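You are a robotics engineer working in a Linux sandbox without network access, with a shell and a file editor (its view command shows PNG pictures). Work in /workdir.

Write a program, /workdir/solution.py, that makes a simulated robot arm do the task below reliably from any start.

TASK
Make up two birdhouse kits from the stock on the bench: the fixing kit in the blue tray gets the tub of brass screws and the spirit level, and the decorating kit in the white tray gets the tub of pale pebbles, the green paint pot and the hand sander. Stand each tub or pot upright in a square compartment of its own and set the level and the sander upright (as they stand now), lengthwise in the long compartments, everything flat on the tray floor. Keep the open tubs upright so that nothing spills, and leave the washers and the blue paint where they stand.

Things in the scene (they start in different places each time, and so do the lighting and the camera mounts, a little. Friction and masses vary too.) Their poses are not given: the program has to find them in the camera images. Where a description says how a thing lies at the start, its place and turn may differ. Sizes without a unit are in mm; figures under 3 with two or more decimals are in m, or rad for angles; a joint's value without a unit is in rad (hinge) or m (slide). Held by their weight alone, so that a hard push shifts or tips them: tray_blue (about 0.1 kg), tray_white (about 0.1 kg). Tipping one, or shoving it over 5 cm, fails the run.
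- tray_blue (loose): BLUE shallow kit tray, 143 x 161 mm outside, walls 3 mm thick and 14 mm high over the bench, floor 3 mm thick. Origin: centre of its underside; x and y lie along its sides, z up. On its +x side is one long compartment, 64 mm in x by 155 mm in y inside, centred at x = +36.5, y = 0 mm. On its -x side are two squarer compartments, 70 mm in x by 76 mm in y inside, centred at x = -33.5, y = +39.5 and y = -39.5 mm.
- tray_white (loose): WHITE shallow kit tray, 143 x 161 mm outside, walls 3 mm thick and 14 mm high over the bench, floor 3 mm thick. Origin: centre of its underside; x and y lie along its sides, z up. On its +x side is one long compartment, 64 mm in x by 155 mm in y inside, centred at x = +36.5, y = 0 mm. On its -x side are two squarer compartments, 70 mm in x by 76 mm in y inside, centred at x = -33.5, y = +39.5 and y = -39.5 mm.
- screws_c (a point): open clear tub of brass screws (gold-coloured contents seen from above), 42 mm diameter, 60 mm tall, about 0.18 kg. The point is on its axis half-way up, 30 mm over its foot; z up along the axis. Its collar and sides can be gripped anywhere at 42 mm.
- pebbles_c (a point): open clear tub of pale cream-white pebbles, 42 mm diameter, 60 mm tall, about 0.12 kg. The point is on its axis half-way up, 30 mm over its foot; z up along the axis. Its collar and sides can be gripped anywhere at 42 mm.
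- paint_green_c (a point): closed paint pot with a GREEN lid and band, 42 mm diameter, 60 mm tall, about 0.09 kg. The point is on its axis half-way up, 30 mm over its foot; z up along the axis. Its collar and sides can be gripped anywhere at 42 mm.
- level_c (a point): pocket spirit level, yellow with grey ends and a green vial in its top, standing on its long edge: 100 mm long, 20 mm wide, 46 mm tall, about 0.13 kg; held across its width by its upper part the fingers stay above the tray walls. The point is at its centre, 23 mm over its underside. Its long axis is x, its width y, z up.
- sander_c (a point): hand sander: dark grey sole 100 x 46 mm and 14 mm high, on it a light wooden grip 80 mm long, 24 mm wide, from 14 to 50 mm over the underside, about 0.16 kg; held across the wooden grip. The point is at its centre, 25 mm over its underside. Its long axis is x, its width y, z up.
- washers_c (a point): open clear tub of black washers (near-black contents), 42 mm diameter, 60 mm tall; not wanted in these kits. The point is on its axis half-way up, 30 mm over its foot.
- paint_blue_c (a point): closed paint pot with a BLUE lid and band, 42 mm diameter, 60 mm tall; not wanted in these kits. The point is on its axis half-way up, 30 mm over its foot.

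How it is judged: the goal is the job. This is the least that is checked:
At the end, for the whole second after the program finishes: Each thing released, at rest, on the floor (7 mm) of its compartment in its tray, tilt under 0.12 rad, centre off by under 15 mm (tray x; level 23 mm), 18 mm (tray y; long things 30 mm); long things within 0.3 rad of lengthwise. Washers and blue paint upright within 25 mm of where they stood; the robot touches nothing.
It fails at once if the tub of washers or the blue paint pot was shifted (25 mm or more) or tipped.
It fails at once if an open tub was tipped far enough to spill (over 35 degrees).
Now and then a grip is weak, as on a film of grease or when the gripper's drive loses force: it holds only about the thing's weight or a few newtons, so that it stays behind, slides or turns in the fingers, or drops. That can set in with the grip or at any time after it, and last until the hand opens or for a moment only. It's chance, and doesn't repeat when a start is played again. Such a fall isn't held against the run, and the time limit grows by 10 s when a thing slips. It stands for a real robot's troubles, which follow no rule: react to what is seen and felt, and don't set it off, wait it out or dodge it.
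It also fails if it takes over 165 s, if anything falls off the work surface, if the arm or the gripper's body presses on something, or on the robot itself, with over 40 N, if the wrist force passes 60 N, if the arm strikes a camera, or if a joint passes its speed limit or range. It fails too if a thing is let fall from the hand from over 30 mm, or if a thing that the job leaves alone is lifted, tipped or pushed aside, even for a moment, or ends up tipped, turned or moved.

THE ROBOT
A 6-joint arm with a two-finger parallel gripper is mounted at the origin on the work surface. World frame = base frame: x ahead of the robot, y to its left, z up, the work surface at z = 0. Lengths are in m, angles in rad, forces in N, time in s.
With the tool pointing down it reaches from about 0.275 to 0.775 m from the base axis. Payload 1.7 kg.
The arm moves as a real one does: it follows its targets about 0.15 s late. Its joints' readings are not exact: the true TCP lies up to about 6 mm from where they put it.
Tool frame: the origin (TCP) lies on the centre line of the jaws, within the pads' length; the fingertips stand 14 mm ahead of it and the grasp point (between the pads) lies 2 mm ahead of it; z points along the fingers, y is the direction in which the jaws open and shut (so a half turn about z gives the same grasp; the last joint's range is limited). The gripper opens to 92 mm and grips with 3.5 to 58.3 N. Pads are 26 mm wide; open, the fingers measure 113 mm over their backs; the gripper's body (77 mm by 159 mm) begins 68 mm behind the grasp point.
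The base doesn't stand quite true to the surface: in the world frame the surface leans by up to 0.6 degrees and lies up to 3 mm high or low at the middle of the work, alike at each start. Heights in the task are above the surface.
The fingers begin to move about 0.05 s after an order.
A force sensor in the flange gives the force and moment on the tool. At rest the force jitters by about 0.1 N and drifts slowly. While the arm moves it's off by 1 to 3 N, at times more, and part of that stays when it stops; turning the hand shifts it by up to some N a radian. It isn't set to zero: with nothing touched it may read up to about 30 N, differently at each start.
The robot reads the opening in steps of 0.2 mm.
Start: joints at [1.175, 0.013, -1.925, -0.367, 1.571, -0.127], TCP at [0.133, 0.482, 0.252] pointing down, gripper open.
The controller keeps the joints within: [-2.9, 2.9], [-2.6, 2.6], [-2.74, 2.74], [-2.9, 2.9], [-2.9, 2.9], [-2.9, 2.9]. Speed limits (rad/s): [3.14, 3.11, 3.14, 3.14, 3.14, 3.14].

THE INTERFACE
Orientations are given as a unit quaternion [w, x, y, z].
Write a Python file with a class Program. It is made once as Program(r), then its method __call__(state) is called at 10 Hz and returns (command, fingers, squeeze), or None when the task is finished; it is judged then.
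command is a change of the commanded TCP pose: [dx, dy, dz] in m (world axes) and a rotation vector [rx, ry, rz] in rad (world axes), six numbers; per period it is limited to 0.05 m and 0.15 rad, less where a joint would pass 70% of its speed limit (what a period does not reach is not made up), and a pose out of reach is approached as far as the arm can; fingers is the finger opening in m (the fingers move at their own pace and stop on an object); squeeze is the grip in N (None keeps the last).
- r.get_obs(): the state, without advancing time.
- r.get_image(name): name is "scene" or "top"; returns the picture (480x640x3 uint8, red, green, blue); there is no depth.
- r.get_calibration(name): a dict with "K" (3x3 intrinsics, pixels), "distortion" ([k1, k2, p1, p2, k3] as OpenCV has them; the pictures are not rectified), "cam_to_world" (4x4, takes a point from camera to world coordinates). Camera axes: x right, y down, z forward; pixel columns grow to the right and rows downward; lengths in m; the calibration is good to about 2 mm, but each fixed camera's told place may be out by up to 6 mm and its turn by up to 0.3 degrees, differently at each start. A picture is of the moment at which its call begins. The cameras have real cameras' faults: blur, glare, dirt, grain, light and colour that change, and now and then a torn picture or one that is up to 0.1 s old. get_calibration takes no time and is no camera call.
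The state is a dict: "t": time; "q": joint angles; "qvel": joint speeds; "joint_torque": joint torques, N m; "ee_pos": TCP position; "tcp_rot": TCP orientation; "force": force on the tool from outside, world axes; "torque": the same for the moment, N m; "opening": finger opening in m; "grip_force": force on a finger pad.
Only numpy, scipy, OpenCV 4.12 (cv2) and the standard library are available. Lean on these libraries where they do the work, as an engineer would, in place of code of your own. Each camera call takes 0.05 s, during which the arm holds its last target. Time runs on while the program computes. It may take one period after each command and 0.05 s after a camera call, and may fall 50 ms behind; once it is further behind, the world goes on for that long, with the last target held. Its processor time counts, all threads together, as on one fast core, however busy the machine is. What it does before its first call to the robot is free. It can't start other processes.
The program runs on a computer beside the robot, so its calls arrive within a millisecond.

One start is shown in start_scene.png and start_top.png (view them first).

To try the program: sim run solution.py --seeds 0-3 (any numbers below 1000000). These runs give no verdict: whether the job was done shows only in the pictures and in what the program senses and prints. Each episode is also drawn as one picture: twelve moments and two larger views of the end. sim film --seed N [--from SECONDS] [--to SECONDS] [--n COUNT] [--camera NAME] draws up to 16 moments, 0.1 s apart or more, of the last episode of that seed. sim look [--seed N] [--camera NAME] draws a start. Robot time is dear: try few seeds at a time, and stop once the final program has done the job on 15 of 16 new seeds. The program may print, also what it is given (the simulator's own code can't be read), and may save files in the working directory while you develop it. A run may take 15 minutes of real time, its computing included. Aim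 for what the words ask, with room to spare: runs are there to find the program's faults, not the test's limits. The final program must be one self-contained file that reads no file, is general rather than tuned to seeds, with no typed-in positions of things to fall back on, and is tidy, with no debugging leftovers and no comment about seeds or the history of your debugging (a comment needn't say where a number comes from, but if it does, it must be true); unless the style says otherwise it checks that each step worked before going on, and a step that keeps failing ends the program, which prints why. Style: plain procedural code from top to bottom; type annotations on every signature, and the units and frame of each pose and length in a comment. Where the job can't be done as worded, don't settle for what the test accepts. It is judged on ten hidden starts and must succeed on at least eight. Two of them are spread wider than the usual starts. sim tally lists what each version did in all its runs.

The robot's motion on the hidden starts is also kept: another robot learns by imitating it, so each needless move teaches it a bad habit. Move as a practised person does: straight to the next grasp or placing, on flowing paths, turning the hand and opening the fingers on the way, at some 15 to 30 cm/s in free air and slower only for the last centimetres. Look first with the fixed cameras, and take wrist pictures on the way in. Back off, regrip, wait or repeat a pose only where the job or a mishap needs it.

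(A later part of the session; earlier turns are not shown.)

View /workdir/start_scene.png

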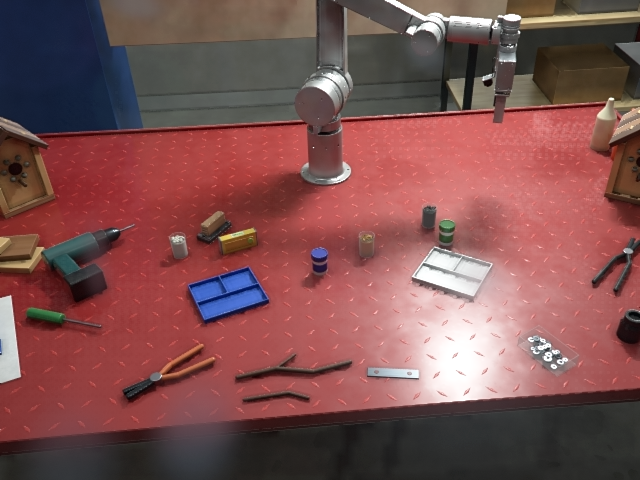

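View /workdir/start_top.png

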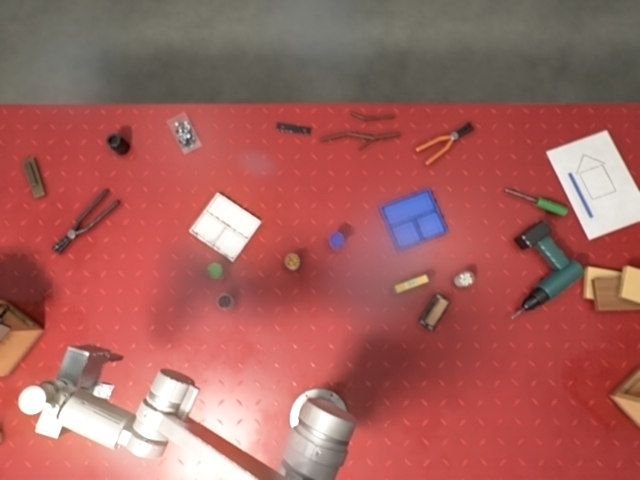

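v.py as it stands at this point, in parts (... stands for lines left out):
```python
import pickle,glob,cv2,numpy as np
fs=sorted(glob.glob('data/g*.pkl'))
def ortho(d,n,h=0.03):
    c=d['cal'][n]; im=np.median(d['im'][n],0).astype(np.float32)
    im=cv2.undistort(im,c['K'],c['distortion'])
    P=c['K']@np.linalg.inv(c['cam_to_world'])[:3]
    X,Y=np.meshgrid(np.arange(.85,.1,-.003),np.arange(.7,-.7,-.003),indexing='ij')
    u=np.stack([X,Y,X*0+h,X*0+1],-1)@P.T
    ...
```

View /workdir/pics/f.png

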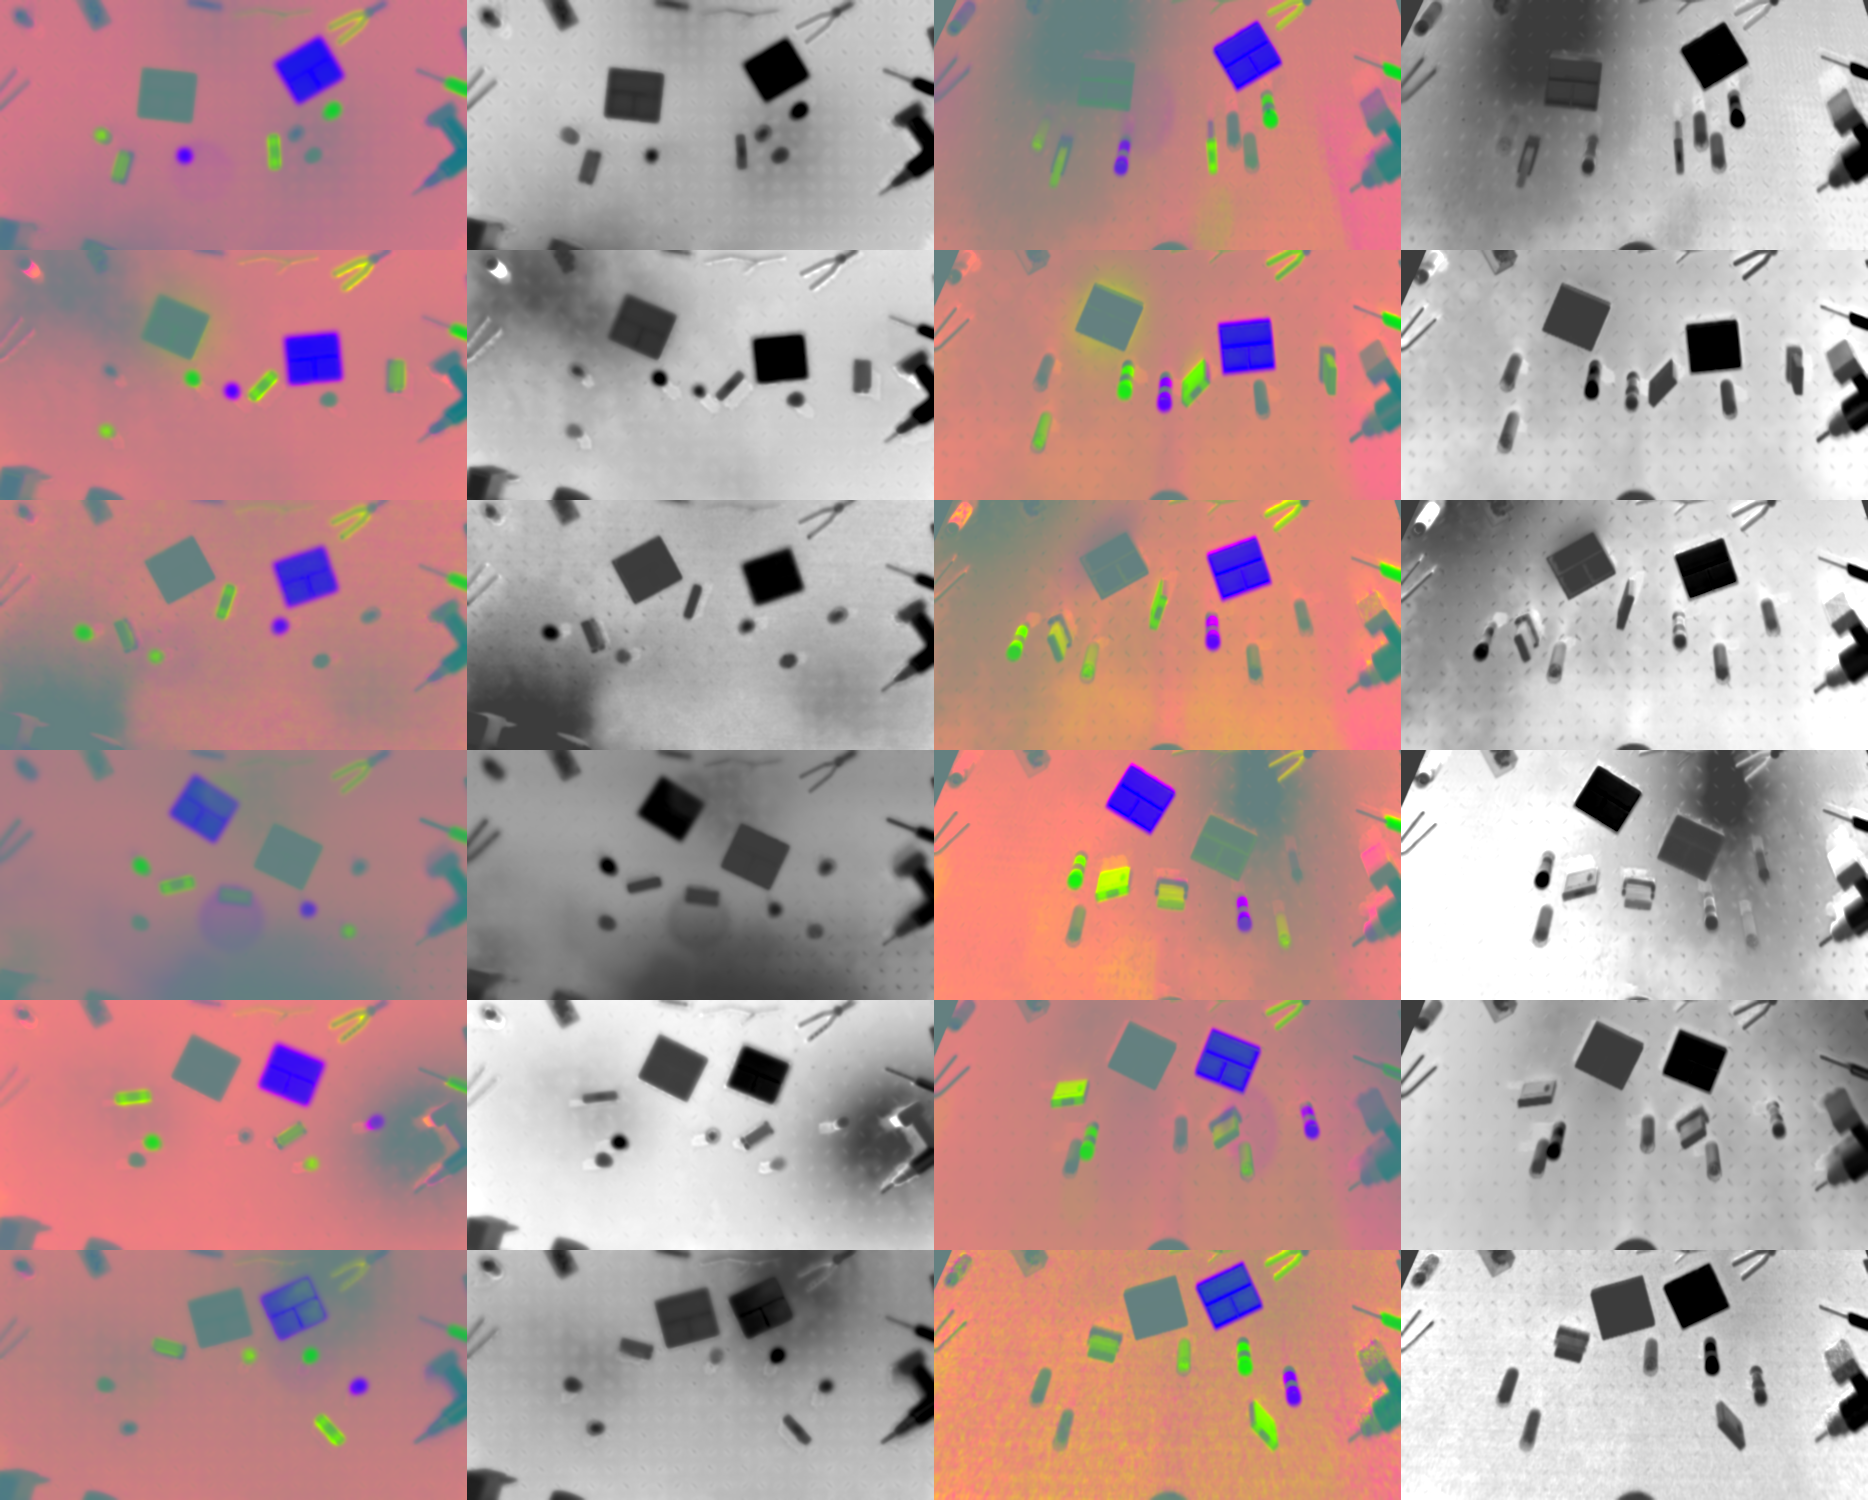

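```bash
cd /workdir; cat > per.py <<'E'
from __future__ import annotations
from dataclasses import dataclass
import cv2, numpy as np
from scipy import ndimage
from scipy.optimize import linear_sum_assignment

BLUE, GREEN, WARM, YELLOW, WHITE, DARK, SOLID = range(7)

@dataclass
class Shape:
    edges: np.ndarray    # (n,4,3): point, step, normal, normal
    patches: np.ndarray  # (m,2,3)
    colours: np.ndarray
    half: tuple
    height: float
    round: bool

def box_edges(hx,hy,z0,z1,step,cx=0.0):
    half=np.array([hx,hy,(z1-z0)/2]); mid=np.array([cx,0,(z0+z1)/2]); eye=np.eye(3); rows=[]
    for a in range(3):
        b,c=(a+1)%3,(a+2)%3
        n=max(1,round(2*half[a]/step))
        for sb in(-1,1):
            for sc in(-1,1):
                for u in (np.arange(n)+.5)/n*2-1:
                    rows.append([mid+half*(u*eye[a]+sb*eye[b]+sc*eye[c]),eye[a]*2*half[a]/n,sb*eye[b],sc*eye[c]])
    return rows
def box_patches(hx,hy,z,side_z,colour):
    rows=[([x,y,z],[0,0,1],colour) for x in np.linspace(-.8,.8,6)*hx for y in(-.4*hy,.4*hy)]
    rows+=[([x,s*hy,side_z],[0,s,0],colour) for x in np.linspace(-.7,.7,5)*hx for s in(-1,1)]
    return rows
def can_edges(r,top):
    rows=[]
    for a in np.arange(16)*np.pi/8:
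        n=np.array([np.cos(a),np.sin(a),0]); t=np.array([-n[1],n[0],0])*r*np.pi/8
        rows+=[[n*r+[0,0,top],t,n,[0,0,1]],[n*r,t,n,n]]
    rows+=[[[0,s*r,z*top],[0,0,top/5],[1,0,0],[1,0,0]] for s in(-1,1) for z in np.linspace(.1,.9,5)]
    return rows
def can_patches(r,top,sides,colour):
    rows=[([.55*r*np.cos(a),.55*r*np.sin(a),top],[0,0,1],colour) for a in np.arange(8)*np.pi/4]
    rows+=[([r*np.cos(a),r*np.sin(a),z],[np.cos(a),np.sin(a),0],colour) for a in(-.6,0,.6) for z in sides]
    return rows
def shape(e,p,half,h,rnd=False):
    return Shape(np.array(e,np.float32),np.array([q[:2] for q in p],np.float32),np.array([q[2] for q in p]),half,h,rnd)
def tub(c): return shape(can_edges(.019,.049),can_patches(.019,.049,(.012,.024,.036),c),(.021,.021),.06,True)
def pot(c): return shape(can_edges(.0205,.06),can_patches(.0205,.06,(.018,.028,.054),c),(.021,.021),.06,True)
def tray(c):
    return shape(box_edges(.0715,.0805,0,.014,.016),[([x,y,.003],[0,0,1],c) for x in(-.055,-.02,.02,.055) for y in(-.065,-.025,.025,.065)],(.0715,.0805),.014)
SH={'tray_blue':tray(BLUE),'tray_white':tray(WHITE),
 'level':shape(box_edges(.05,.01,0,.046,.01),box_patches(.05,.01,.046,.025,YELLOW),(.05,.01),.046),
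 'sander':shape([e for e in box_edges(.04,.012,.014,.05,.01) if e[0][2]>.015]+box_edges(.05,.023,0,.014,.012),
     box_patches(.04,.012,.05,.034,WARM)+[([x,s*.018,.014],[0,s*.9,.44],DARK) for x in np.linspace(-.03,.03,5) for s in(-1,1)],(.05,.023),.05),
 'screws':tub(WARM),'pebbles':tub(WHITE),'washers':tub(DARK),'paint_green':pot(GREEN),'paint_blue':pot(BLUE)}

@dataclass
class View:
    P: np.ndarray
    eye: np.ndarray
    tensor: np.ndarray
    colour: np.ndarray
    feat: np.ndarray
    img: np.ndarray
    bench: np.ndarray

def ramp(x,lo,hi): return np.clip((x-lo)/(hi-lo),0,1)
def make_view(frames,cal):
    img=np.median(frames,0).astype(np.float32)
    img=cv2.undistort(img,cal['K'],cal['distortion'])
    r,g,b=cv2.split(cv2.GaussianBlur(img,(0,0),.7))
    red=(r-g)/(r+g+10); yel=(g-b)/(g+b+10); lum=np.log(r+2*g+b+80)
    feat=np.dstack([red,yel,lum])
    small=cv2.resize(feat,None,fx=1/8,fy=1/8,interpolation=cv2.INTER_AREA)
    bench=cv2.resize(ndimage.median_filter(small,(17,17,1)),(640,480))
    t=np.zeros((480,640,3),np.float32)
    for ch,w in((red,1),(yel,1),(lum,.4)):
        gx,gy=cv2.Sobel(ch,-1,1,0,scale=w/8),cv2.Sobel(ch,-1,0,1,scale=w/8)
        t+=np.dstack([gx*gx,2*gx*gy,gy*gy])
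    sat=np.maximum(bench[...,0],.12)
    a=red/sat; y=(yel-bench[...,1])/sat; l=lum-bench[...,2]
    solid=np.maximum(ramp(a,.85,.4),ramp(abs(y),.15,.4))
    grey=ramp(abs(y),.35,.15)*ramp(a,-.3,-.1)
    col=np.stack([ramp(-y,.15,.5),ramp(-a,0,.3)*ramp(y,.1,.4),ramp(y,.1,.3)*ramp(a,-.15,0),ramp(y,.2,.6)*ramp(a,-.15,0),
        grey*ramp(a,.6,.25)*ramp(l,-.1,.2),grey*ramp(a,.9,.6)*ramp(l,.1,-.15),solid])
    P=cal['K']@np.linalg.inv(cal['cam_to_world'])[:3]
    return View(P,cal['cam_to_world'][:3,3],t,col,feat,img,bench)

def frames_of(view,sh,poses):
    poses=np.atleast_2d(poses)
    d=view.eye-poses[:,:3]
    yaw=np.arctan2(d[:,1],d[:,0]) if sh.round else poses[:,3]
    T=np.tile(np.eye(4),(len(poses),1,1))
    T[:,0,0]=T[:,1,1]=np.cos(yaw); T[:,1,0]=np.sin(yaw); T[:,0,1]=-np.sin(yaw); T[:,:3,3]=poses[:,:3]
    eye=np.einsum('nji,nj->ni',T[:,:3,:3],d); eye/=np.linalg.norm(eye,axis=1,keepdims=True)
    return np.float32(view.P@T),np.float32(eye)
def proj(M,p):
    h=M[:,:,:3]@p.T+M[:,:,3:]
    return h[:,0]/h[:,2],h[:,1]/h[:,2]
def edge_score(view,sh,poses):
    M,eye=frames_of(view,sh,poses); e=sh.edges
    u,v=proj(M,e[:,0]); u2,v2=proj(M,e[:,0]+e[:,1]); nx,ny=v2-v,u-u2
    ln=np.sqrt(nx*nx+ny*ny)+1e-6
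    w=ln*((eye@e[:,2].T>0)|(eye@e[:,3].T>0))
    t=cv2.remap(view.tensor,u,v,cv2.INTER_LINEAR)
    across=np.sqrt(np.maximum(t[...,0]*nx*nx+t[...,1]*nx*ny+t[...,2]*ny*ny,0))/ln
    along=np.sqrt(np.maximum(t[...,2]*nx*nx-t[...,1]*nx*ny+t[...,0]*ny*ny,0))/ln
    s=(across-.6*along)/(np.hypot(across,along)+.04)
    return (s*w).sum(1)/w.sum(1)
def colour_score(view,sh,poses):
    M,eye=frames_of(view,sh,poses); p=sh.patches
    u,v=proj(M,p[:,0]); w=np.maximum(eye@p[:,1].T,0)
    ui=np.clip(np.rint(u),0,639).astype(int); vi=np.clip(np.rint(v),0,479).astype(int)
    return (view.colour[sh.colours,vi,ui]*w).sum(1)/w.sum(1)
def score(view,sh,poses):
    return np.concatenate([edge_score(view,sh,p)+.4*colour_score(view,sh,p) for p in np.array_split(poses,len(poses)//1000+1)])
def refine(view,sh,pose,span=.008):
    for k in (1,.4,.15):
        g=np.linspace(-1,1,5)*k
        off=np.stack(np.meshgrid(g*span,g*span,[0],[0] if sh.round else g*.13),-1).reshape(-1,4)
        s=score(view,sh,pose+off); pose=pose+off[s.argmax()]
    return pose,s.max()

def survey(views):
    step=.006
    X,Y=np.meshgrid(np.arange(.1,.8,step),np.arange(-.7,.7,step),indexing='ij')
    grid=np.stack([X,Y,0*X,0*X],-1); R=np.hypot(X,Y); free=(R>.25)&(R<.8)
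    found={}
    def volume(name):
        sh=SH[name]
        yaws=[0] if sh.round else np.arange(16)*np.pi/16
        tot=0
        hint=0
        for v in views:
            u,w=proj(np.float32(v.P)[None],np.float32(grid[...,:3].reshape(-1,3)+[0,0,sh.height*.7]))
            c=v.colour[sh.colours[0]]
            c=cv2.blur(c,(31,31) if name.startswith('tray') else (5,5))
            hint=hint+cv2.remap(c,u.reshape(X.shape),w.reshape(X.shape),cv2.INTER_LINEAR)
        hint=hint*free
        m=hint>=max(np.sort(hint.ravel())[-(1500 if sh.round else 500)],.05)
        for v in views:
            vol=np.zeros(X.shape+(len(yaws),))
            ps=np.repeat(grid[m][:,None],len(yaws),1); ps[...,3]=yaws
            vol[m]=score(v,sh,ps.reshape(-1,4)).reshape(-1,len(yaws))
            tot=tot+.7*ndimage.maximum_filter(vol,(3,3,1))+.3*vol
        return tot,yaws
    out={}
    for name in SH:
        sh=SH[name]
        vol,yaws=volume(name)
        i,j,k=np.unravel_index(vol.argmax(),vol.shape)
        pose=np.array([X[i,j],Y[i,j],0,yaws[k]])
        second=vol[np.hypot(X-pose[0],Y-pose[1])>.05].max()
        out[name]=([refine(v,sh,pose) for v in views],vol.max(),second)
        c,s=np.cos(pose[3]),np.sin(pose[3])
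        free&=~((abs((X-pose[0])*c+(Y-pose[1])*s)<sh.half[0]+.012)&(abs(-(X-pose[0])*s+(Y-pose[1])*c)<sh.half[1]+.012))
    return out
E
cat > t1.py <<'E'
import pickle,glob,time,sys
from per import *
fs=sorted(glob.glob('data/g*.pkl')); res={}
for f in fs:
    d=pickle.load(open(f,'rb')); t=time.process_time()
    V=[make_view(d['im'][n][:3],d['cal'][n]) for n in('top','scene')]; t1=time.process_time()
    o=survey(V); res[f]=o
    print(f,'%.2f %.2f'%(t1-t,time.process_time()-t1))
    for n,(r,b,s) in o.items():
        dd=r[1][0]-r[0][0]
        print('  %-12s %6.3f %6.3f %5.2f  sc %.2f %.2f best %.2f 2nd %.2f  diff %5.1f %5.1f %5.2f %s'%(n,*r[0][0][[0,1,3]],r[0][1],r[1][1],b,s,dd[0]*1e3,dd[1]*1e3,dd[3],'<<<' if b-s<.25 else ''))
pickle.dump(res,open('res.pkl','wb'))
E
OMP_NUM_THREADS=1 python3 t1.py
```

```text
data/g000_813.pkl 0.66 0.77
  tray_blue     0.646 -0.230  0.53  sc 1.00 1.10 best 1.94 2nd 1.15  diff  15.2 -11.4  0.01 
  tray_white    0.569  0.203  3.04  sc 1.06 0.90 best 1.64 2nd 0.97  diff   8.4 -12.6  0.00 
  level         0.396 -0.121  0.07  sc 0.91 0.88 best 1.55 2nd 1.07  diff  12.6 -11.4  0.01 
  sander        0.350  0.337  2.86  sc 0.87 0.79 best 1.48 2nd 0.84  diff   7.4 -11.0 -0.02 
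  screws        0.444  0.395  0.00  sc 0.84 0.72 best 1.46 2nd 0.93  diff   0.4 -13.0  0.00 
  pebbles       0.384 -0.236  0.00  sc 0.89 0.93 best 1.69 2nd 1.05  diff   7.6 -11.6  0.00 
  washers       0.449 -0.186  0.00  sc 0.79 0.84 best 1.49 2nd 1.23  diff  11.4 -11.4  0.00 
  paint_green   0.518 -0.294  0.00  sc 0.91 0.97 best 1.73 2nd 0.60  diff   8.0  -8.6  0.00 
  paint_blue    0.382  0.145  0.00  sc 0.92 0.90 best 1.73 2nd 0.67  diff   5.8 -11.0  0.00 
data/g001_812.pkl 0.52 0.76
  tray_blue     0.532  0.174  2.56  sc 0.91 1.09 best 1.83 2nd 1.08  diff -23.6   5.0  0.01 
  tray_white    0.610 -0.101  0.27  sc 1.08 1.06 best 1.79 2nd 1.01  diff -18.2   0.4  0.01 
  level         0.427  0.067  2.79  sc 0.87 0.72 best 1.39 2nd 0.80  diff -21.4   2.6 -0.02 
  sander        0.429 -0.026  2.90  sc 0.79 0.50 best 1.22 2nd 0.75  diff   1.0  -1.8 -0.01 
  screws        0.427  0.248  0.00  sc 0.72 0.55 best 1.19 2nd 1.07  diff -14.8  -1.0  0.00 <<<
  pebbles       0.394 -0.220  0.00  sc 0.98 0.85 best 1.53 2nd 1.01  diff -18.8   1.8  0.00 
  washers       0.439 -0.390  0.00  sc 0.78 0.83 best 1.44 2nd 1.22  diff -15.8  -0.2  0.00 <<<
  paint_green   0.393 -0.328  0.00  sc 0.92 0.94 best 1.55 2nd 0.49  diff -21.8   1.6  0.00 
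  paint_blue    0.492  0.424  0.00  sc 0.88 0.74 best 1.44 2nd 0.79  diff -20.8   2.8  0.00 
data/g002_1820.pkl 0.37 0.97
  tray_blue     0.636  0.209  2.64  sc 1.04 1.15 best 1.94 2nd 1.15  diff  -8.0   6.0  0.01 
  tray_white    0.550 -0.222  2.61  sc 1.08 1.02 best 1.92 2nd 1.08  diff  -2.4   9.0  0.01 
  level         0.511  0.093  2.51  sc 0.92 0.76 best 1.57 2nd 0.84  diff  -7.8   6.0 -0.01 
  sander        0.408 -0.153  0.24  sc 0.90 0.62 best 1.42 2nd 0.90  diff  -1.2   6.0 -0.02 
  screws        0.445 -0.322  0.00  sc 0.88 0.92 best 1.71 2nd 1.14  diff  -6.4  12.2  0.00 
  pebbles       0.525  0.269  0.00  sc 0.89 0.89 best 1.61 2nd 1.03  diff -14.8   6.6  0.00 
  washers       0.486 -0.390  0.00  sc 0.81 0.85 best 1.58 2nd 1.36  diff   0.8   8.0  0.00 <<<
  paint_green   0.428  0.249  0.00  sc 0.92 0.94 best 1.71 2nd 0.55  diff -14.6   5.2  0.00 
  paint_blue    0.413  0.327  0.00  sc 0.91 0.98 best 1.79 2nd 0.62  diff -14.0   6.2  0.00 
data/g003_1824.pkl 0.34 0.83
  tray_blue     0.530 -0.243  0.09  sc 1.04 1.11 best 1.93 2nd 1.14  diff   6.8   3.6  0.01 
  tray_white    0.625  0.177  2.73  sc 1.00 1.02 best 1.95 2nd 1.08  diff   2.0   3.0  0.02 
  level         0.443 -0.087  2.38  sc 0.94 0.80 best 1.66 2nd 0.84  diff   3.4   3.0  0.01 
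  sander        0.476 -0.492 -0.04  sc 0.87 0.63 best 1.41 2nd 0.83  diff   6.8   6.2  0.04 
  screws        0.308  0.380  0.00  sc 0.83 0.90 best 1.69 2nd 1.11  diff  -2.0  -3.0  0.00 
  pebbles       0.404 -0.284  0.00  sc 0.98 0.96 best 1.88 2nd 0.98  diff  -1.0   4.0  0.00 
  washers       0.487  0.368  0.00  sc 0.81 0.78 best 1.52 2nd 1.39  diff   0.0   1.2  0.00 <<<
  paint_green   0.465  0.123  0.00  sc 0.94 0.94 best 1.82 2nd 0.49  diff  -2.2   1.2  0.00 
  paint_blue    0.426  0.004  0.00  sc 0.98 0.96 best 1.89 2nd 0.74  diff   2.4   3.4  0.00 
data/g004_1821.pkl 0.26 0.74
  tray_blue     0.655 -0.166  2.87  sc 1.00 1.13 best 2.03 2nd 1.21  diff   2.4  -4.8  0.04 
  tray_white    0.635  0.112  2.59  sc 0.98 1.04 best 1.87 2nd 1.04  diff  -2.8  -4.0  0.02 
  level         0.485  0.436  0.15  sc 0.84 0.74 best 1.44 2nd 0.94  diff  -8.4  -4.8 -0.01 
  sander        0.491 -0.110  2.46  sc 0.90 0.61 best 1.39 2nd 1.00  diff  -1.6  -9.2  0.02 
  screws        0.564 -0.423  0.00  sc 0.87 0.89 best 1.67 2nd 1.08  diff  -2.2  -5.2  0.00 
  pebbles       0.495  0.143  0.00  sc 0.91 0.83 best 1.56 2nd 0.74  diff -12.2  -5.4  0.00 
  washers       0.333 -0.305  0.00  sc 0.76 0.82 best 1.49 2nd 1.13  diff  -2.8 -12.8  0.00 
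  paint_green   0.302  0.319  0.00  sc 0.87 0.80 best 1.46 2nd 0.45  diff -15.8  -8.2  0.00 
  paint_blue    0.430 -0.017  0.00  sc 0.95 0.99 best 1.87 2nd 0.65  diff  -9.0  -6.2  0.00 
data/g005_1819.pkl 0.27 0.64
  tray_blue     0.699  0.066  2.63  sc 1.03 1.11 best 1.91 2nd 1.09  diff -11.0  -3.4  0.01 
  tray_white    0.612 -0.199  2.75  sc 1.05 1.00 best 1.95 2nd 1.11  diff  -7.0  -8.0  0.01 
  level         0.336  0.293  2.88  sc 0.84 0.79 best 1.44 2nd 1.04  diff -20.4  -1.0  0.00 
  sander        0.526 -0.037  2.22  sc 0.83 0.87 best 1.53 2nd 0.81  diff -13.0  -4.6  0.02 
  screws        0.450  0.239  0.00  sc 0.84 0.76 best 1.38 2nd 1.31  diff -17.6   1.0  0.00 <<<
  pebbles       0.360 -0.356  0.00  sc 0.94 0.63 best 1.37 2nd 0.94  diff -18.0  -7.4  0.00 
  washers       0.458  0.400  0.00  sc 0.82 0.92 best 1.53 2nd 1.14  diff -22.0  -3.2  0.00 
  paint_green   0.400 -0.267  0.00  sc 0.92 0.73 best 1.48 2nd 0.35  diff -13.6  -8.0  0.00 
  paint_blue    0.413 -0.034  0.00  sc 0.97 0.93 best 1.79 2nd 0.80  diff -19.2  -5.2  0.00 
data/g006_3153.pkl 0.25 0.61
  tray_blue     0.625  0.062  3.00  sc 0.98 0.73 best 1.59 2nd 1.01  diff   3.0   2.4 -0.01 
  tray_white    0.649 -0.218  2.94  sc 1.07 0.90 best 1.89 2nd 1.05  diff   9.4  -3.4  0.02 
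  level         0.404 -0.487  1.85  sc 0.87 0.95 best 1.60 2nd 0.84  diff  10.4   1.2 -0.02 
  sander        0.313 -0.301  1.14  sc 0.80 0.73 best 1.38 2nd 0.97  diff  10.2  -2.0 -0.01 
  screws        0.564 -0.072  0.00  sc 0.90 0.63 best 1.46 2nd 1.24  diff  -2.2   0.0  0.00 <<<
  pebbles       0.474  0.345  0.00  sc 0.92 0.64 best 1.51 2nd 0.70  diff  -3.4  -0.8  0.00 
  washers       0.383  0.254  0.00  sc 0.82 0.81 best 1.59 2nd 1.27  diff  -4.6  -3.0  0.00 
  paint_green   0.533  0.244  0.00  sc 0.91 0.77 best 1.64 2nd 0.43  diff  -2.0   0.4  0.00 
  paint_blue    0.439 -0.172  0.00  sc 0.94 0.89 best 1.80 2nd 0.64  diff   3.6   0.0  0.00 
data/g007_3455.pkl 0.26 0.89
  tray_blue     0.617  0.114  0.34  sc 1.02 1.12 best 2.03 2nd 1.18  diff  11.4  -1.6  0.00 
  tray_white    0.565 -0.273  2.98  sc 1.09 1.05 best 1.93 2nd 1.09  diff  13.6   2.6  0.02 
  level         0.485  0.375  0.75  sc 0.90 0.90 best 1.71 2nd 0.86  diff  10.2  -2.0  0.01 
  sander        0.436 -0.005  0.01  sc 0.82 0.63 best 1.36 2nd 0.84  diff  13.2   2.6 -0.04 
  screws        0.389 -0.377  0.00  sc 0.86 0.84 best 1.58 2nd 1.06  diff  13.2   6.6  0.00 
  pebbles       0.469  0.222  0.00  sc 1.01 0.88 best 1.82 2nd 0.94  diff   6.4   0.0  0.00 
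  washers       0.425 -0.121  0.00  sc 0.86 0.87 best 1.67 2nd 0.93  diff   9.8   3.0  0.00 
  paint_green   0.395  0.242  0.00  sc 0.99 0.81 best 1.71 2nd 0.32  diff  10.2  -3.0  0.00 
  paint_blue    0.368 -0.290  0.00  sc 0.94 0.93 best 1.78 2nd 0.67  diff  11.0   2.0  0.00 
data/g008_3460.pkl 0.33 0.71
  tray_blue     0.627 -0.219  0.33  sc 0.97 1.15 best 2.00 2nd 1.12  diff  -3.6   2.8  0.01 
  tray_white    0.646  0.164  0.50  sc 1.03 0.91 best 1.67 2nd 0.94  diff -10.6   1.4  0.00 
  level         0.543  0.024  2.81  sc 0.79 0.76 best 1.36 2nd 0.82  diff  -8.2   1.8 -0.02 
  sander        0.448  0.327  0.41  sc 0.58 0.63 best 1.17 2nd 0.73  diff -13.6  -0.6 -0.05 
  screws        0.381  0.233  0.00  sc 0.86 0.82 best 1.51 2nd 1.15  diff -15.6   0.6  0.00 
  pebbles       0.367 -0.261  0.00  sc 0.93 0.90 best 1.73 2nd 0.87  diff  -7.4   2.4  0.00 
  washers       0.503 -0.408  0.00  sc 0.74 0.89 best 1.63 2nd 1.19  diff  -2.6   2.0  0.00 
  paint_green   0.450  0.445  0.00  sc 0.79 0.78 best 1.33 2nd 0.41  diff -19.6   2.0  0.00 
  paint_blue    0.471 -0.138  0.00  sc 0.91 1.00 best 1.83 2nd 0.62  diff  -8.6   5.2  0.00 
data/g009_3454.pkl 0.25 0.60
  tray_blue     0.693 -0.029  2.81  sc 1.02 1.11 best 1.96 2nd 1.11  diff  -9.0   8.0  0.00 
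  tray_white    0.592  0.295  0.38  sc 1.04 0.99 best 1.92 2nd 1.04  diff -13.0   9.6  0.00 
  level         0.408 -0.255  2.58  sc 0.85 0.93 best 1.66 2nd 0.88  diff -14.4   8.0  0.01 
  sander        0.542 -0.339  0.37  sc 0.87 0.90 best 1.64 2nd 0.82  diff -10.6   7.2  0.00 
  screws        0.312 -0.387  0.00  sc 0.84 0.95 best 1.61 2nd 1.09  diff -17.0  10.6  0.00 
  pebbles       0.498  0.038  0.00  sc 0.94 0.98 best 1.71 2nd 1.08  diff -18.6   7.4  0.00 
  washers       0.319  0.319  0.00  sc 0.85 0.72 best 1.43 2nd 1.28  diff -18.6  12.6  0.00 <<<
  paint_green   0.431  0.364  0.00  sc 0.88 0.95 best 1.63 2nd 0.52  diff -15.8  10.8  0.00 
  paint_blue    0.422  0.147  0.00  sc 0.95 0.96 best 1.75 2nd 0.62  diff -14.2   8.0  0.00 
data/g010_4499.pkl 0.28 0.78
  tray_blue     0.574  0.229  2.72  sc 1.03 1.05 best 2.02 2nd 1.14  diff   3.4   8.0  0.00 
  tray_white    0.670 -0.156  0.40  sc 1.10 1.10 best 2.09 2nd 1.10  diff   7.0   5.8  0.00 
  level         0.398  0.356  3.02  sc 0.91 0.92 best 1.60 2nd 1.06  diff   3.4   8.8 -0.01 
  sander        0.395  0.188  0.96  sc 0.86 0.86 best 1.65 2nd 0.80  diff   3.4   7.8 -0.02 
  screws        0.551  0.061  0.00  sc 0.92 0.75 best 1.60 2nd 1.17  diff   0.0   6.8  0.00 
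  pebbles       0.494 -0.442  0.00  sc 0.96 0.93 best 1.80 2nd 0.74  diff   5.6   7.4  0.00 
  washers       0.481  0.431  0.00  sc 0.80 0.81 best 1.53 2nd 1.25  diff  -2.0  11.6  0.00 
  paint_green   0.401 -0.336  0.00  sc 0.89 0.93 best 1.71 2nd 0.41  diff   4.8   6.8  0.00 
  paint_blue    0.463 -0.140  0.00  sc 0.95 0.99 best 1.86 2nd 0.62  diff   2.2   8.4  0.00 
data/g011_5087.pkl 0.28 0.80
  tray_blue     0.681  0.090  2.57  sc 0.91 1.16 best 2.01 2nd 1.17  diff   2.8  -6.4  0.02 
  tray_white    0.536 -0.164  2.70  sc 0.95 0.98 best 1.82 2nd 1.03  diff   5.4  -8.8  0.01 
  level         0.444  0.168  1.80  sc 0.78 0.99 best 1.67 2nd 0.83  diff   0.6  -5.8  0.02 
  sander        0.413 -0.006  1.46  sc 0.40 0.93 best 1.23 2nd 0.97  diff   1.6  -5.0 -0.02 
  screws        0.307 -0.344  0.00  sc 0.73 0.83 best 1.53 2nd 1.28  diff   0.4  -2.2  0.00 <<<
  pebbles       0.331  0.279  0.00  sc 0.80 0.93 best 1.62 2nd 0.62  diff  -9.6  -4.6  0.00 
  washers       0.499 -0.375  0.00  sc 0.74 0.89 best 1.58 2nd 0.93  diff  -0.6  -7.2  0.00 
  paint_green   0.499  0.275  0.00  sc 0.88 0.87 best 1.64 2nd 0.31  diff  -5.2  -6.0  0.00 
  paint_blue    0.370 -0.220  0.00  sc 0.78 0.95 best 1.70 2nd 0.66  diff  -2.0  -6.8  0.00 
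data/g012_5090.pkl 0.26 0.63
  tray_blue     0.634 -0.178  2.76  sc 1.03 1.08 best 2.06 2nd 1.13  diff  10.8  -4.0  0.01 
  tray_white    0.652  0.082  2.67  sc 1.10 1.02 best 1.84 2nd 1.02  diff   9.8  -2.4  0.01 
  level         0.557  0.300  1.67  sc 0.85 0.87 best 1.55 2nd 0.80  diff   9.0  -6.8  0.04 
  sander        0.448 -0.172  2.14  sc 0.80 0.67 best 1.38 2nd 0.75  diff  12.0  -1.0 -0.02 
  screws        0.359 -0.233  0.00  sc 0.85 0.77 best 1.52 2nd 1.06  diff  10.8  -2.2  0.00 
  pebbles       0.371  0.290  0.00  sc 0.98 0.80 best 1.73 2nd 0.96  diff   5.0  -4.6  0.00 
  washers       0.443 -0.034  0.00  sc 0.90 0.81 best 1.61 2nd 1.10  diff  11.0  -3.0  0.00 
  paint_green   0.422  0.240  0.00  sc 0.93 0.88 best 1.65 2nd 0.37  diff  10.4  -5.6  0.00 
  paint_blue    0.482 -0.422  0.00  sc 0.85 0.93 best 1.67 2nd 0.61  diff  10.6  -1.6  0.00 
data/g013_5093.pkl 0.30 0.85
  tray_blue     0.591 -0.151  2.86  sc 1.01 1.12 best 1.93 2nd 1.12  diff  -4.4  -0.6  0.00 
  tray_white    0.617  0.175  2.54  sc 1.05 0.98 best 1.95 2nd 1.05  diff  -8.0  -2.4  0.00 
  level         0.426 -0.213  2.34  sc 0.90 0.79 best 1.66 2nd 0.85  diff  -6.6  -0.6  0.03 
  sander        0.527  0.020  0.30  sc 0.88 0.59 best 1.33 2nd 0.86  diff  -8.0  -3.4 -0.02 
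  screws        0.479 -0.347  0.00  sc 0.82 0.89 best 1.65 2nd 1.12  diff  -9.0   5.6  0.00 
  pebbles       0.476  0.107  0.00  sc 0.94 0.85 best 1.67 2nd 0.91  diff -14.0  -4.4  0.00 
  washers       0.449 -0.140  0.00  sc 0.82 0.84 best 1.60 2nd 1.38  diff  -6.2  -0.4  0.00 <<<
  paint_green   0.396  0.268  0.00  sc 0.84 0.89 best 1.57 2nd 0.43  diff -12.0  -4.6  0.00 
  paint_blue    0.478  0.383  0.00  sc 0.84 0.91 best 1.64 2nd 0.58  diff -13.8  -4.0  0.00 
data/g014_6039.pkl 0.32 0.72
  tray_blue     0.688 -0.183  0.46  sc 0.81 1.10 best 1.82 2nd 1.14  diff   3.0  -3.0 -0.03 
  tray_white    0.653  0.042  0.26  sc 1.05 1.00 best 1.82 2nd 1.10  diff   2.0  -4.6  0.01 
  level         0.312 -0.287  0.74  sc 0.90 0.81 best 1.61 2nd 0.97  diff   5.8  -2.0  0.02 
  sander        0.559  0.196  1.32  sc 0.86 0.66 best 1.44 2nd 0.83  diff  -3.0  -1.4 -0.03 
  screws        0.535 -0.047  0.00  sc 0.84 0.95 best 1.73 2nd 0.80  diff  -4.8  -1.4  0.00 
  pebbles       0.448  0.383  0.00  sc 0.88 0.99 best 1.80 2nd 1.09  diff  -9.6  -1.2  0.00 
  washers       0.319  0.311  0.00  sc 0.83 0.68 best 1.48 2nd 1.17  diff  -8.4   0.4  0.00 
  paint_green   0.534 -0.230  0.00  sc 0.87 1.02 best 1.77 2nd 0.59  diff   1.8   0.6  0.00 
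  paint_blue    0.440 -0.370  0.00  sc 0.90 0.99 best 1.84 2nd 0.63  diff   7.0  -0.6  0.00 
data/g015_6692.pkl 0.32 0.81
  tray_blue     0.563  0.108  2.59  sc 1.01 1.06 best 2.00 2nd 1.06  diff   4.0  -0.6  0.01 
  tray_white    0.609 -0.145  2.96  sc 0.99 1.06 best 1.97 2nd 1.10  diff   3.4  -1.4  0.00 
  level         0.426 -0.066  2.12  sc 0.95 0.79 best 1.66 2nd 0.90  diff   1.8   2.8  0.03 
  sander        0.364  0.370  2.72  sc 0.83 0.82 best 1.61 2nd 0.81  diff   3.4   0.0  0.02 
  screws        0.407  0.247  0.00  sc 0.86 0.88 best 1.70 2nd 0.90  diff  -1.0  -1.8  0.00 
  pebbles       0.461 -0.180  0.00  sc 0.80 0.87 best 1.63 2nd 0.72  diff   2.8   3.0  0.00 
  washers       0.387 -0.153  0.00  sc 0.86 0.68 best 1.51 2nd 1.34  diff  -1.4   5.6  0.00 <<<
  paint_green   0.505 -0.312  0.00  sc 0.79 0.92 best 1.65 2nd 0.38  diff   4.2   2.4  0.00 
  paint_blue    0.325  0.255  0.00  sc 0.96 0.81 best 1.72 2nd 0.63  diff  -0.6  -1.6  0.00
```

```bash
cd /workdir; cat > t2.py <<'E'
import pickle,glob
from per import *
res=pickle.load(open('res.pkl','rb')); Vs={}
for f in res:
    d=pickle.load(open(f,'rb')); Vs[f]=[make_view(d['im'][n][:3],d['cal'][n]) for n in('top','scene')]
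for names,c in((('screws','pebbles','washers'),0),(('paint_green','paint_blue'),1)):
  for r in(.018,.019,.020,.021):
    row=[]
    for top in ((.044,.047,.05,.053,.056,.06) if c==0 else (.054,.057,.06,.063)):
        s=[0,0]
        for n in names:
            sh=shape(can_edges(r,top),can_patches(r,top,(.018,.028),SH[n].colours[0]),(0,0),0,True)
            for f in res:
                for k in(0,1): s[k]+=refine(Vs[f][k],sh,res[f][n][0][k][0])[1]/len(names)/len(res)
        row.append('%.3f/%.3f'%tuple(s))
    print(r,row)
# mean appearance
tiles=[]
for k in(1,0):
  row=[]
  for n in('screws','pebbles','washers','paint_green','paint_blue','base'):
    acc=[]
    for f in res:
        v=Vs[f][k]; p=res[f][n][0][k][0][:3] if n!='base' else np.zeros(3); S=.06 if n!='base' else .13
        a=np.linspace(-S,S,240); A,B=np.meshgrid(a,-a)
        d=v.eye-p; az=np.arctan2(d[1],d[0])
        if k==1: W=p+A[...,None]*[-np.sin(az),np.cos(az),0]+(B[...,None]+.03)*[0,0,1]
        else: W=p+A[...,None]*[0,-1,0]+B[...,None]*[1,0,0]+[0,0,.05 if n!='base' else .01]
        u=W@v.P[:,:3].T+v.P[:,3]
        acc.append(cv2.remap(v.img,np.float32(u[...,:2]/u[...,2:]),None,cv2.INTER_CUBIC))
    row.append(np.mean(acc,0) if n!='base' else acc[9]*1.5)
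  tiles.append(np.hstack(row))
cv2.imwrite('pics/mean.png',np.clip(np.vstack(tiles)[...,::-1],0,255))
d=pickle.load(open('data/g009_3454.pkl','rb'))
cv2.imwrite('pics/b.png',np.hstack([cv2.resize(d['im']['scene'][0][0:220,260:560,::-1],None,fx=3,fy=3,interpolation=cv2.INTER_CUBIC),cv2.resize(d['im']['top'][0][260:480,0:380,::-1],None,fx=3,fy=3,interpolation=cv2.INTER_CUBIC)]))
E
OMP_NUM_THREADS=1 python3 t2.py
```

View /workdir/pics/mean.png

View /workdir/pics/b.png

```text
0.018 ['0.869/0.835', '0.867/0.847', '0.865/0.847', '0.863/0.835', '0.859/0.813', '0.853/0.772']
0.019 ['0.872/0.840', '0.869/0.849', '0.866/0.846', '0.863/0.830', '0.859/0.805', '0.854/0.763']
0.02 ['0.872/0.836', '0.869/0.841', '0.866/0.835', '0.862/0.815', '0.858/0.788', '0.851/0.749']
0.021 ['0.867/0.821', '0.864/0.823', '0.859/0.812', '0.854/0.789', '0.850/0.767', '0.842/0.728']
0.018 ['0.915/0.890', '0.911/0.894', '0.907/0.887', '0.902/0.870']
0.019 ['0.918/0.907', '0.914/0.910', '0.909/0.902', '0.904/0.882']
0.02 ['0.917/0.914', '0.913/0.917', '0.908/0.907', '0.903/0.883']
0.021 ['0.913/0.911', '0.908/0.912', '0.903/0.901', '0.897/0.871']
[ WARN:0@17.021] global loadsave.cpp:1063 imwrite_ Unsupported depth image for selected encoder is fallbacked to CV_8U.
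```

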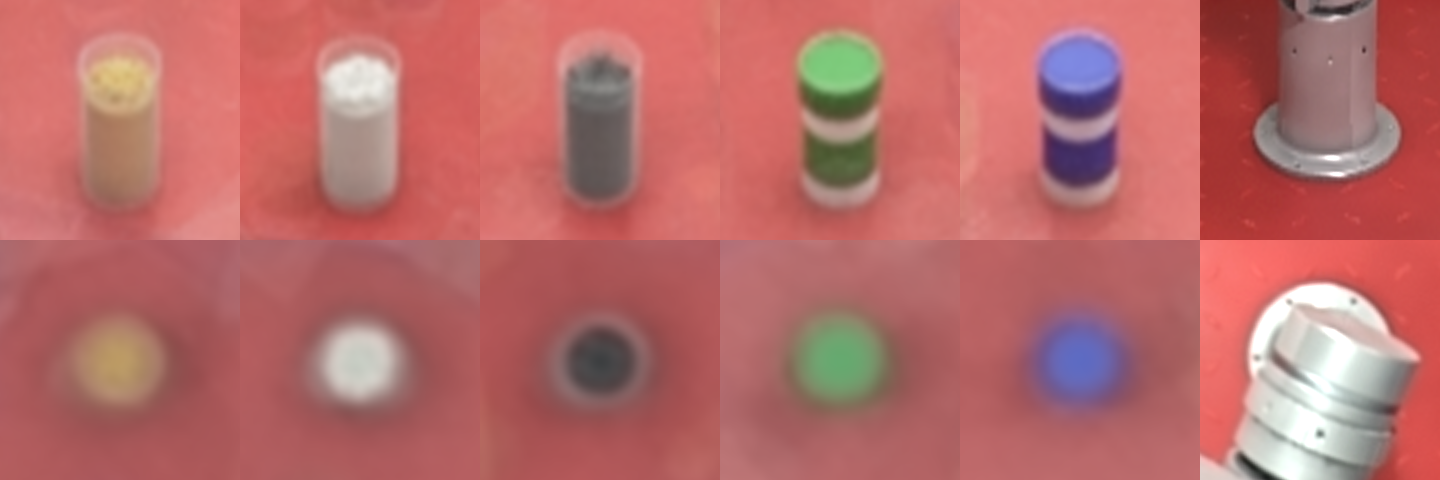

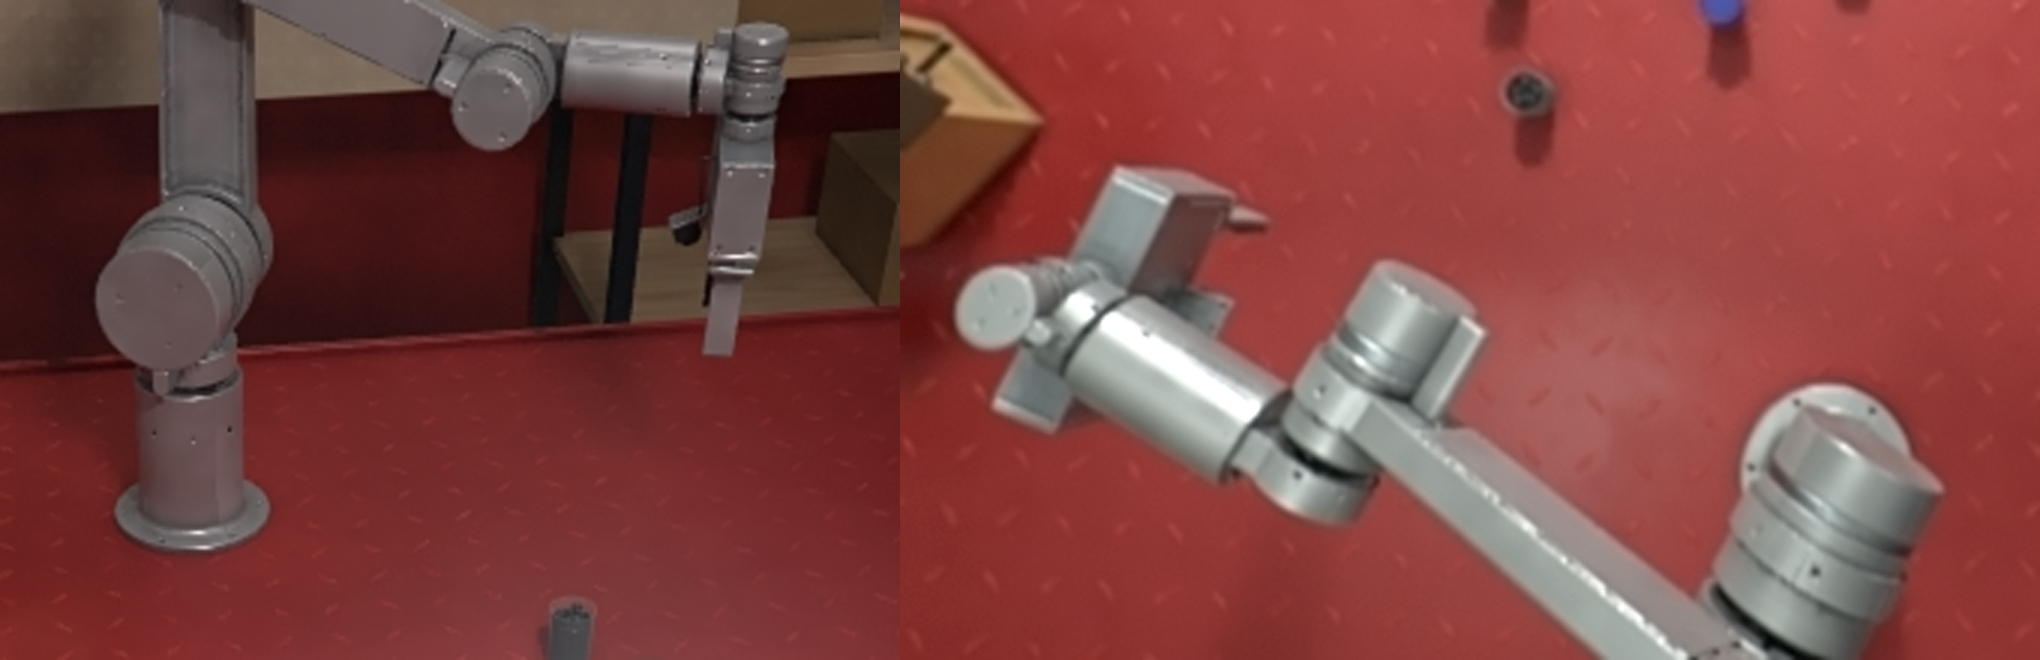

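```bash
cd /workdir; cat > t3.py <<'E'
import pickle,glob
from per import *
res=pickle.load(open('res.pkl','rb')); Vs={}
for f in res:
    d=pickle.load(open(f,'rb')); Vs[f]=[make_view(d['im'][n][:3],d['cal'][n]) for n in('top','scene')]
def base(r,h,h0):
    rows=[]
    for a in np.linspace(-1.6,1.6,25):
        n=np.array([np.cos(a),np.sin(a),0]); t=np.array([-n[1],n[0],0])*r*.13
        rows+=[[n*r+[0,0,h],t,n,[0,0,1]],[n*r+[0,0,h0],t,n,n]]
    return shape(rows,[([0,0,0],[0,0,1],WHITE)],(0,0),0,True)
g=np.arange(-.024,.0241,.001); G=np.stack(np.meshgrid(g,g,[0],[0]),-1).reshape(-1,4)
for r in(.076,.078,.079,.080,.082):
  for h in(.006,.009,.012):
    sh=base(r,h,0); o=[[],[]]
    for f in res:
        for k in(0,1):
            s=edge_score(Vs[f][k],sh,G); o[k].append([*G[s.argmax(),:2]*1e3,s.max()])
    o=np.array(o); print(r,h,np.round(o.mean(1),2).tolist(),np.round(o.std(1),1).tolist())
    if (r,h)==(.079,.009): keep=o
for i,f in enumerate(res):
    dd=np.mean([res[f][n][0][1][0]-res[f][n][0][0][0] for n in SH],0)[:2]*1e3
    print(np.round(keep[:,i],2).tolist(),np.round(keep[1,i,:2]-keep[0,i,:2]),np.round(dd,1))
E
OMP_NUM_THREADS=1 python3 t3.py
```

```text
0.076 0.006 [[6.31, 2.63, 0.57], [-0.44, 1.5, 0.69]] [[4.3, 3.5, 0.1], [11.9, 5.9, 0.0]]
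0.076 0.009 [[6.44, 2.69, 0.57], [2.69, 1.38, 0.65]] [[4.3, 3.5, 0.1], [12.1, 5.8, 0.0]]
0.076 0.012 [[6.75, 2.69, 0.57], [6.94, 0.94, 0.59]] [[4.3, 3.5, 0.1], [11.7, 6.2, 0.0]]
0.078 0.006 [[3.94, 2.5, 0.59], [-2.44, 1.44, 0.7]] [[4.3, 3.4, 0.1], [11.3, 6.0, 0.0]]
0.078 0.009 [[4.06, 2.44, 0.59], [0.31, 1.25, 0.66]] [[4.3, 3.5, 0.1], [11.9, 6.0, 0.0]]
0.078 0.012 [[4.19, 2.44, 0.59], [4.31, 1.0, 0.6]] [[4.3, 3.5, 0.1], [12.0, 6.1, 0.0]]
0.079 0.006 [[2.56, 2.5, 0.59], [-3.44, 1.63, 0.7]] [[4.3, 3.6, 0.1], [11.0, 6.2, 0.0]]
0.079 0.009 [[2.75, 2.5, 0.59], [-0.87, 1.25, 0.66]] [[4.3, 3.6, 0.1], [11.6, 6.0, 0.0]]
0.079 0.012 [[2.88, 2.5, 0.59], [3.06, 1.0, 0.6]] [[4.3, 3.6, 0.1], [12.2, 6.2, 0.0]]
0.08 0.006 [[1.06, 2.31, 0.59], [-4.69, 1.75, 0.7]] [[4.2, 3.6, 0.1], [10.7, 6.1, 0.0]]
0.08 0.009 [[1.44, 2.38, 0.59], [-1.94, 1.56, 0.66]] [[4.3, 3.5, 0.1], [11.5, 6.0, 0.0]]
0.08 0.012 [[1.69, 2.44, 0.59], [1.81, 1.06, 0.6]] [[4.2, 3.5, 0.1], [11.9, 6.0, 0.0]]
0.082 0.006 [[-1.37, 2.25, 0.59], [-6.62, 1.69, 0.69]] [[4.2, 3.5, 0.1], [10.1, 6.0, 0.0]]
0.082 0.009 [[-1.0, 2.19, 0.59], [-4.19, 1.63, 0.65]] [[4.2, 3.4, 0.1], [10.7, 6.0, 0.0]]
0.082 0.012 [[-0.75, 2.06, 0.59], [-0.56, 1.19, 0.59]] [[4.2, 3.6, 0.1], [11.7, 6.2, 0.0]]
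[[-4.0, 9.0, 0.55], [5.0, -3.0, 0.65]] [  9. -12.] [  8.5 -11.3]
[[7.0, 4.0, 0.61], [-24.0, 7.0, 0.65]] [-31.   3.] [-17.1   1.2]
[[7.0, 2.0, 0.66], [0.0, 7.0, 0.68]] [-7.  5.] [-7.6  7.2]
[[3.0, -3.0, 0.67], [9.0, -2.0, 0.66]] [6. 1.] [1.8 2.5]
[[2.0, 3.0, 0.62], [-10.0, -7.0, 0.67]] [-12. -10.] [-5.8 -6.7]
[[0.0, 5.0, 0.55], [-24.0, -4.0, 0.63]] [-24.  -9.] [-15.8  -4.4]
[[0.0, -1.0, 0.59], [1.0, -3.0, 0.58]] [ 1. -2.] [ 2.7 -0.6]
[[0.0, -4.0, 0.64], [15.0, -5.0, 0.67]] [15. -1.] [11.   1.1]
[[10.0, 6.0, 0.61], [0.0, 5.0, 0.68]] [-10.  -1.] [-10.   2.]
[[5.0, -1.0, 0.66], [-12.0, 9.0, 0.69]] [-17.  10.] [-14.6   9.1]
[[3.0, 4.0, 0.62], [7.0, 13.0, 0.67]] [4. 9.] [3.1 7.9]
[[-5.0, -2.0, 0.07], [-10.0, -8.0, 0.67]] [-5. -6.] [-0.7 -5.9]
[[2.0, 5.0, 0.68], [15.0, 0.0, 0.66]] [13. -5.] [ 9.9 -3.5]
[[11.0, 6.0, 0.6], [5.0, 6.0, 0.66]] [-6.  0.] [-9.1 -1.6]
[[1.0, 4.0, 0.67], [2.0, 1.0, 0.65]] [ 1. -3.] [-0.7 -1.5]
[[2.0, 3.0, 0.64], [7.0, 4.0, 0.66]] [5. 1.] [1.8 0.9]
```

```bash
cd /workdir; cat > t4.py <<'E'
import pickle,glob
from per import *
import per
from scipy.optimize import least_squares
from scipy.spatial.transform import Rotation as Rot
def tub(c): return shape(can_edges(.019,.048),can_patches(.019,.048,(.012,.024,.036),c),(.021,.021),.06,True)
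def pot(c): return shape(can_edges(.0202,.059),can_patches(.0202,.059,(.018,.028,.054),c),(.021,.021),.06,True)
SH.update({'screws':tub(WARM),'pebbles':tub(WHITE),'washers':tub(DARK),'paint_green':pot(GREEN),'paint_blue':pot(BLUE)})
res=pickle.load(open('res.pkl','rb'))
def base(r,h,h0):
    rows=[]
    for a in np.linspace(-1.6,1.6,25):
        n=np.array([np.cos(a),np.sin(a),0]); t=np.array([-n[1],n[0],0])*r*.13
        rows+=[[n*r+[0,0,h],t,n,[0,0,1]],[n*r+[0,0,h0],t,n,n]]
    return shape(rows,[([0,0,0],[0,0,1],WHITE)],(0,0),0,True)
g=np.arange(-.034,.0341,.001); G=np.stack(np.meshgrid(g,g,[0],[0]),-1).reshape(-1,4)
obs=[]
for f in res:
    d=pickle.load(open(f,'rb')); V=[make_view(d['im'][n][:3],d['cal'][n]) for n in('top','scene')]
    o=[]
    for k in(0,1):
        p=np.array([refine(V[k],SH[n],res[f][n][0][k][0])[0][:3]+[0,0,SH[n].height*.6] for n in SH]+[G[edge_score(V[k],base(.08,.007,0),G).argmax(),:3]])
        o.append(p)
    obs.append(([v.P for v in V],[v.eye for v in V],o))
pickle.dump(obs,open('obs.pkl','wb'))
def pr(P,p): h=p@P[:,:3].T+P[:,3]; return h[:,:2]/h[:,2:]
def ba(o,plane):
    P,E,X=o; px=[pr(P[k],X[k]) for k in(0,1)]
    def f(z):
        p=X[0].copy(); p[:9,:2]=z[12:].reshape(9,2); p[:9,2]+=plane[0]+plane[1]*(p[:9,0]-.5)+plane[2]*p[:9,1]; p[9]=0
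        r=[]
        for k in(0,1):
            q=Rot.from_rotvec(z[6*k:6*k+3]*.0025).apply(p-E[k])+E[k]+z[6*k+3:6*k+6]*.003
            r.append(((pr(P[k],q)-px[k])/.4).ravel())
        return np.concatenate(r+[z[:12]])
    s=least_squares(f,np.r_[np.zeros(12),X[0][:9,:2].ravel()],loss='soft_l1',x_scale='jac'); return s
from scipy.optimize import minimize
m=minimize(lambda p:sum(ba(o,p*1e-3).cost for o in obs),[0,0,5],method='BFGS',options=dict(eps=.05,maxiter=8,gtol=.05)); print(m.x,m.fun,np.sqrt(np.diag(m.hess_inv)))
R=np.array([ba(o,m.x*1e-3).fun for o in obs])
np.set_printoptions(precision=2,suppress=True,linewidth=150)
for i,n in enumerate(list(SH)+['base']):
    c=[2*i,2*i+1,20+2*i,21+2*i]; print(n,np.median(R[:,c],0)*.4,R[:,c].std(0)*.4)
print(R[:,40:].mean(0),R[:,40:].std(0))
E
OMP_NUM_THREADS=1 python3 t4.py
```

```text
[ -0.99794472 -12.1909238    6.29442836] 187.925158079584 [0.51493969 1.58026447 0.95140129]
tray_blue [-0.04 -0.08 -0.03 -0.11] [0.22 0.14 0.15 0.18]
tray_white [ 0.09 -0.08  0.06 -0.14] [0.38 0.15 0.21 0.2 ]
level [ 0.04 -0.14  0.02 -0.29] [0.18 0.15 0.18 0.31]
sander [-0.01 -0.25 -0.01 -0.48] [0.29 0.13 0.24 1.25]
screws [-0.02  0.31  0.01  0.43] [0.57 0.25 0.35 0.47]
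pebbles [-0.05  0.23 -0.04  0.56] [0.19 0.18 0.17 0.36]
washers [ 0.03 -0.01  0.02 -0.02] [0.33 0.17 0.26 0.33]
paint_green [0.04 0.11 0.02 0.14] [0.31 0.22 0.24 0.31]
paint_blue [-0.06  0.12 -0.04  0.19] [0.25 0.14 0.19 0.3 ]
base [0.14 0.04 0.06 0.06] [0.15 0.08 0.14 0.18]
[ 0.3  -0.26 -0.22  0.24  0.32  0.52  0.29  0.35 -0.12 -0.22  0.11 -0.09] [0.6  0.75 0.56 0.66 0.52 0.58 0.79 0.96 0.93 0.28 0.47 0.4 ]
```

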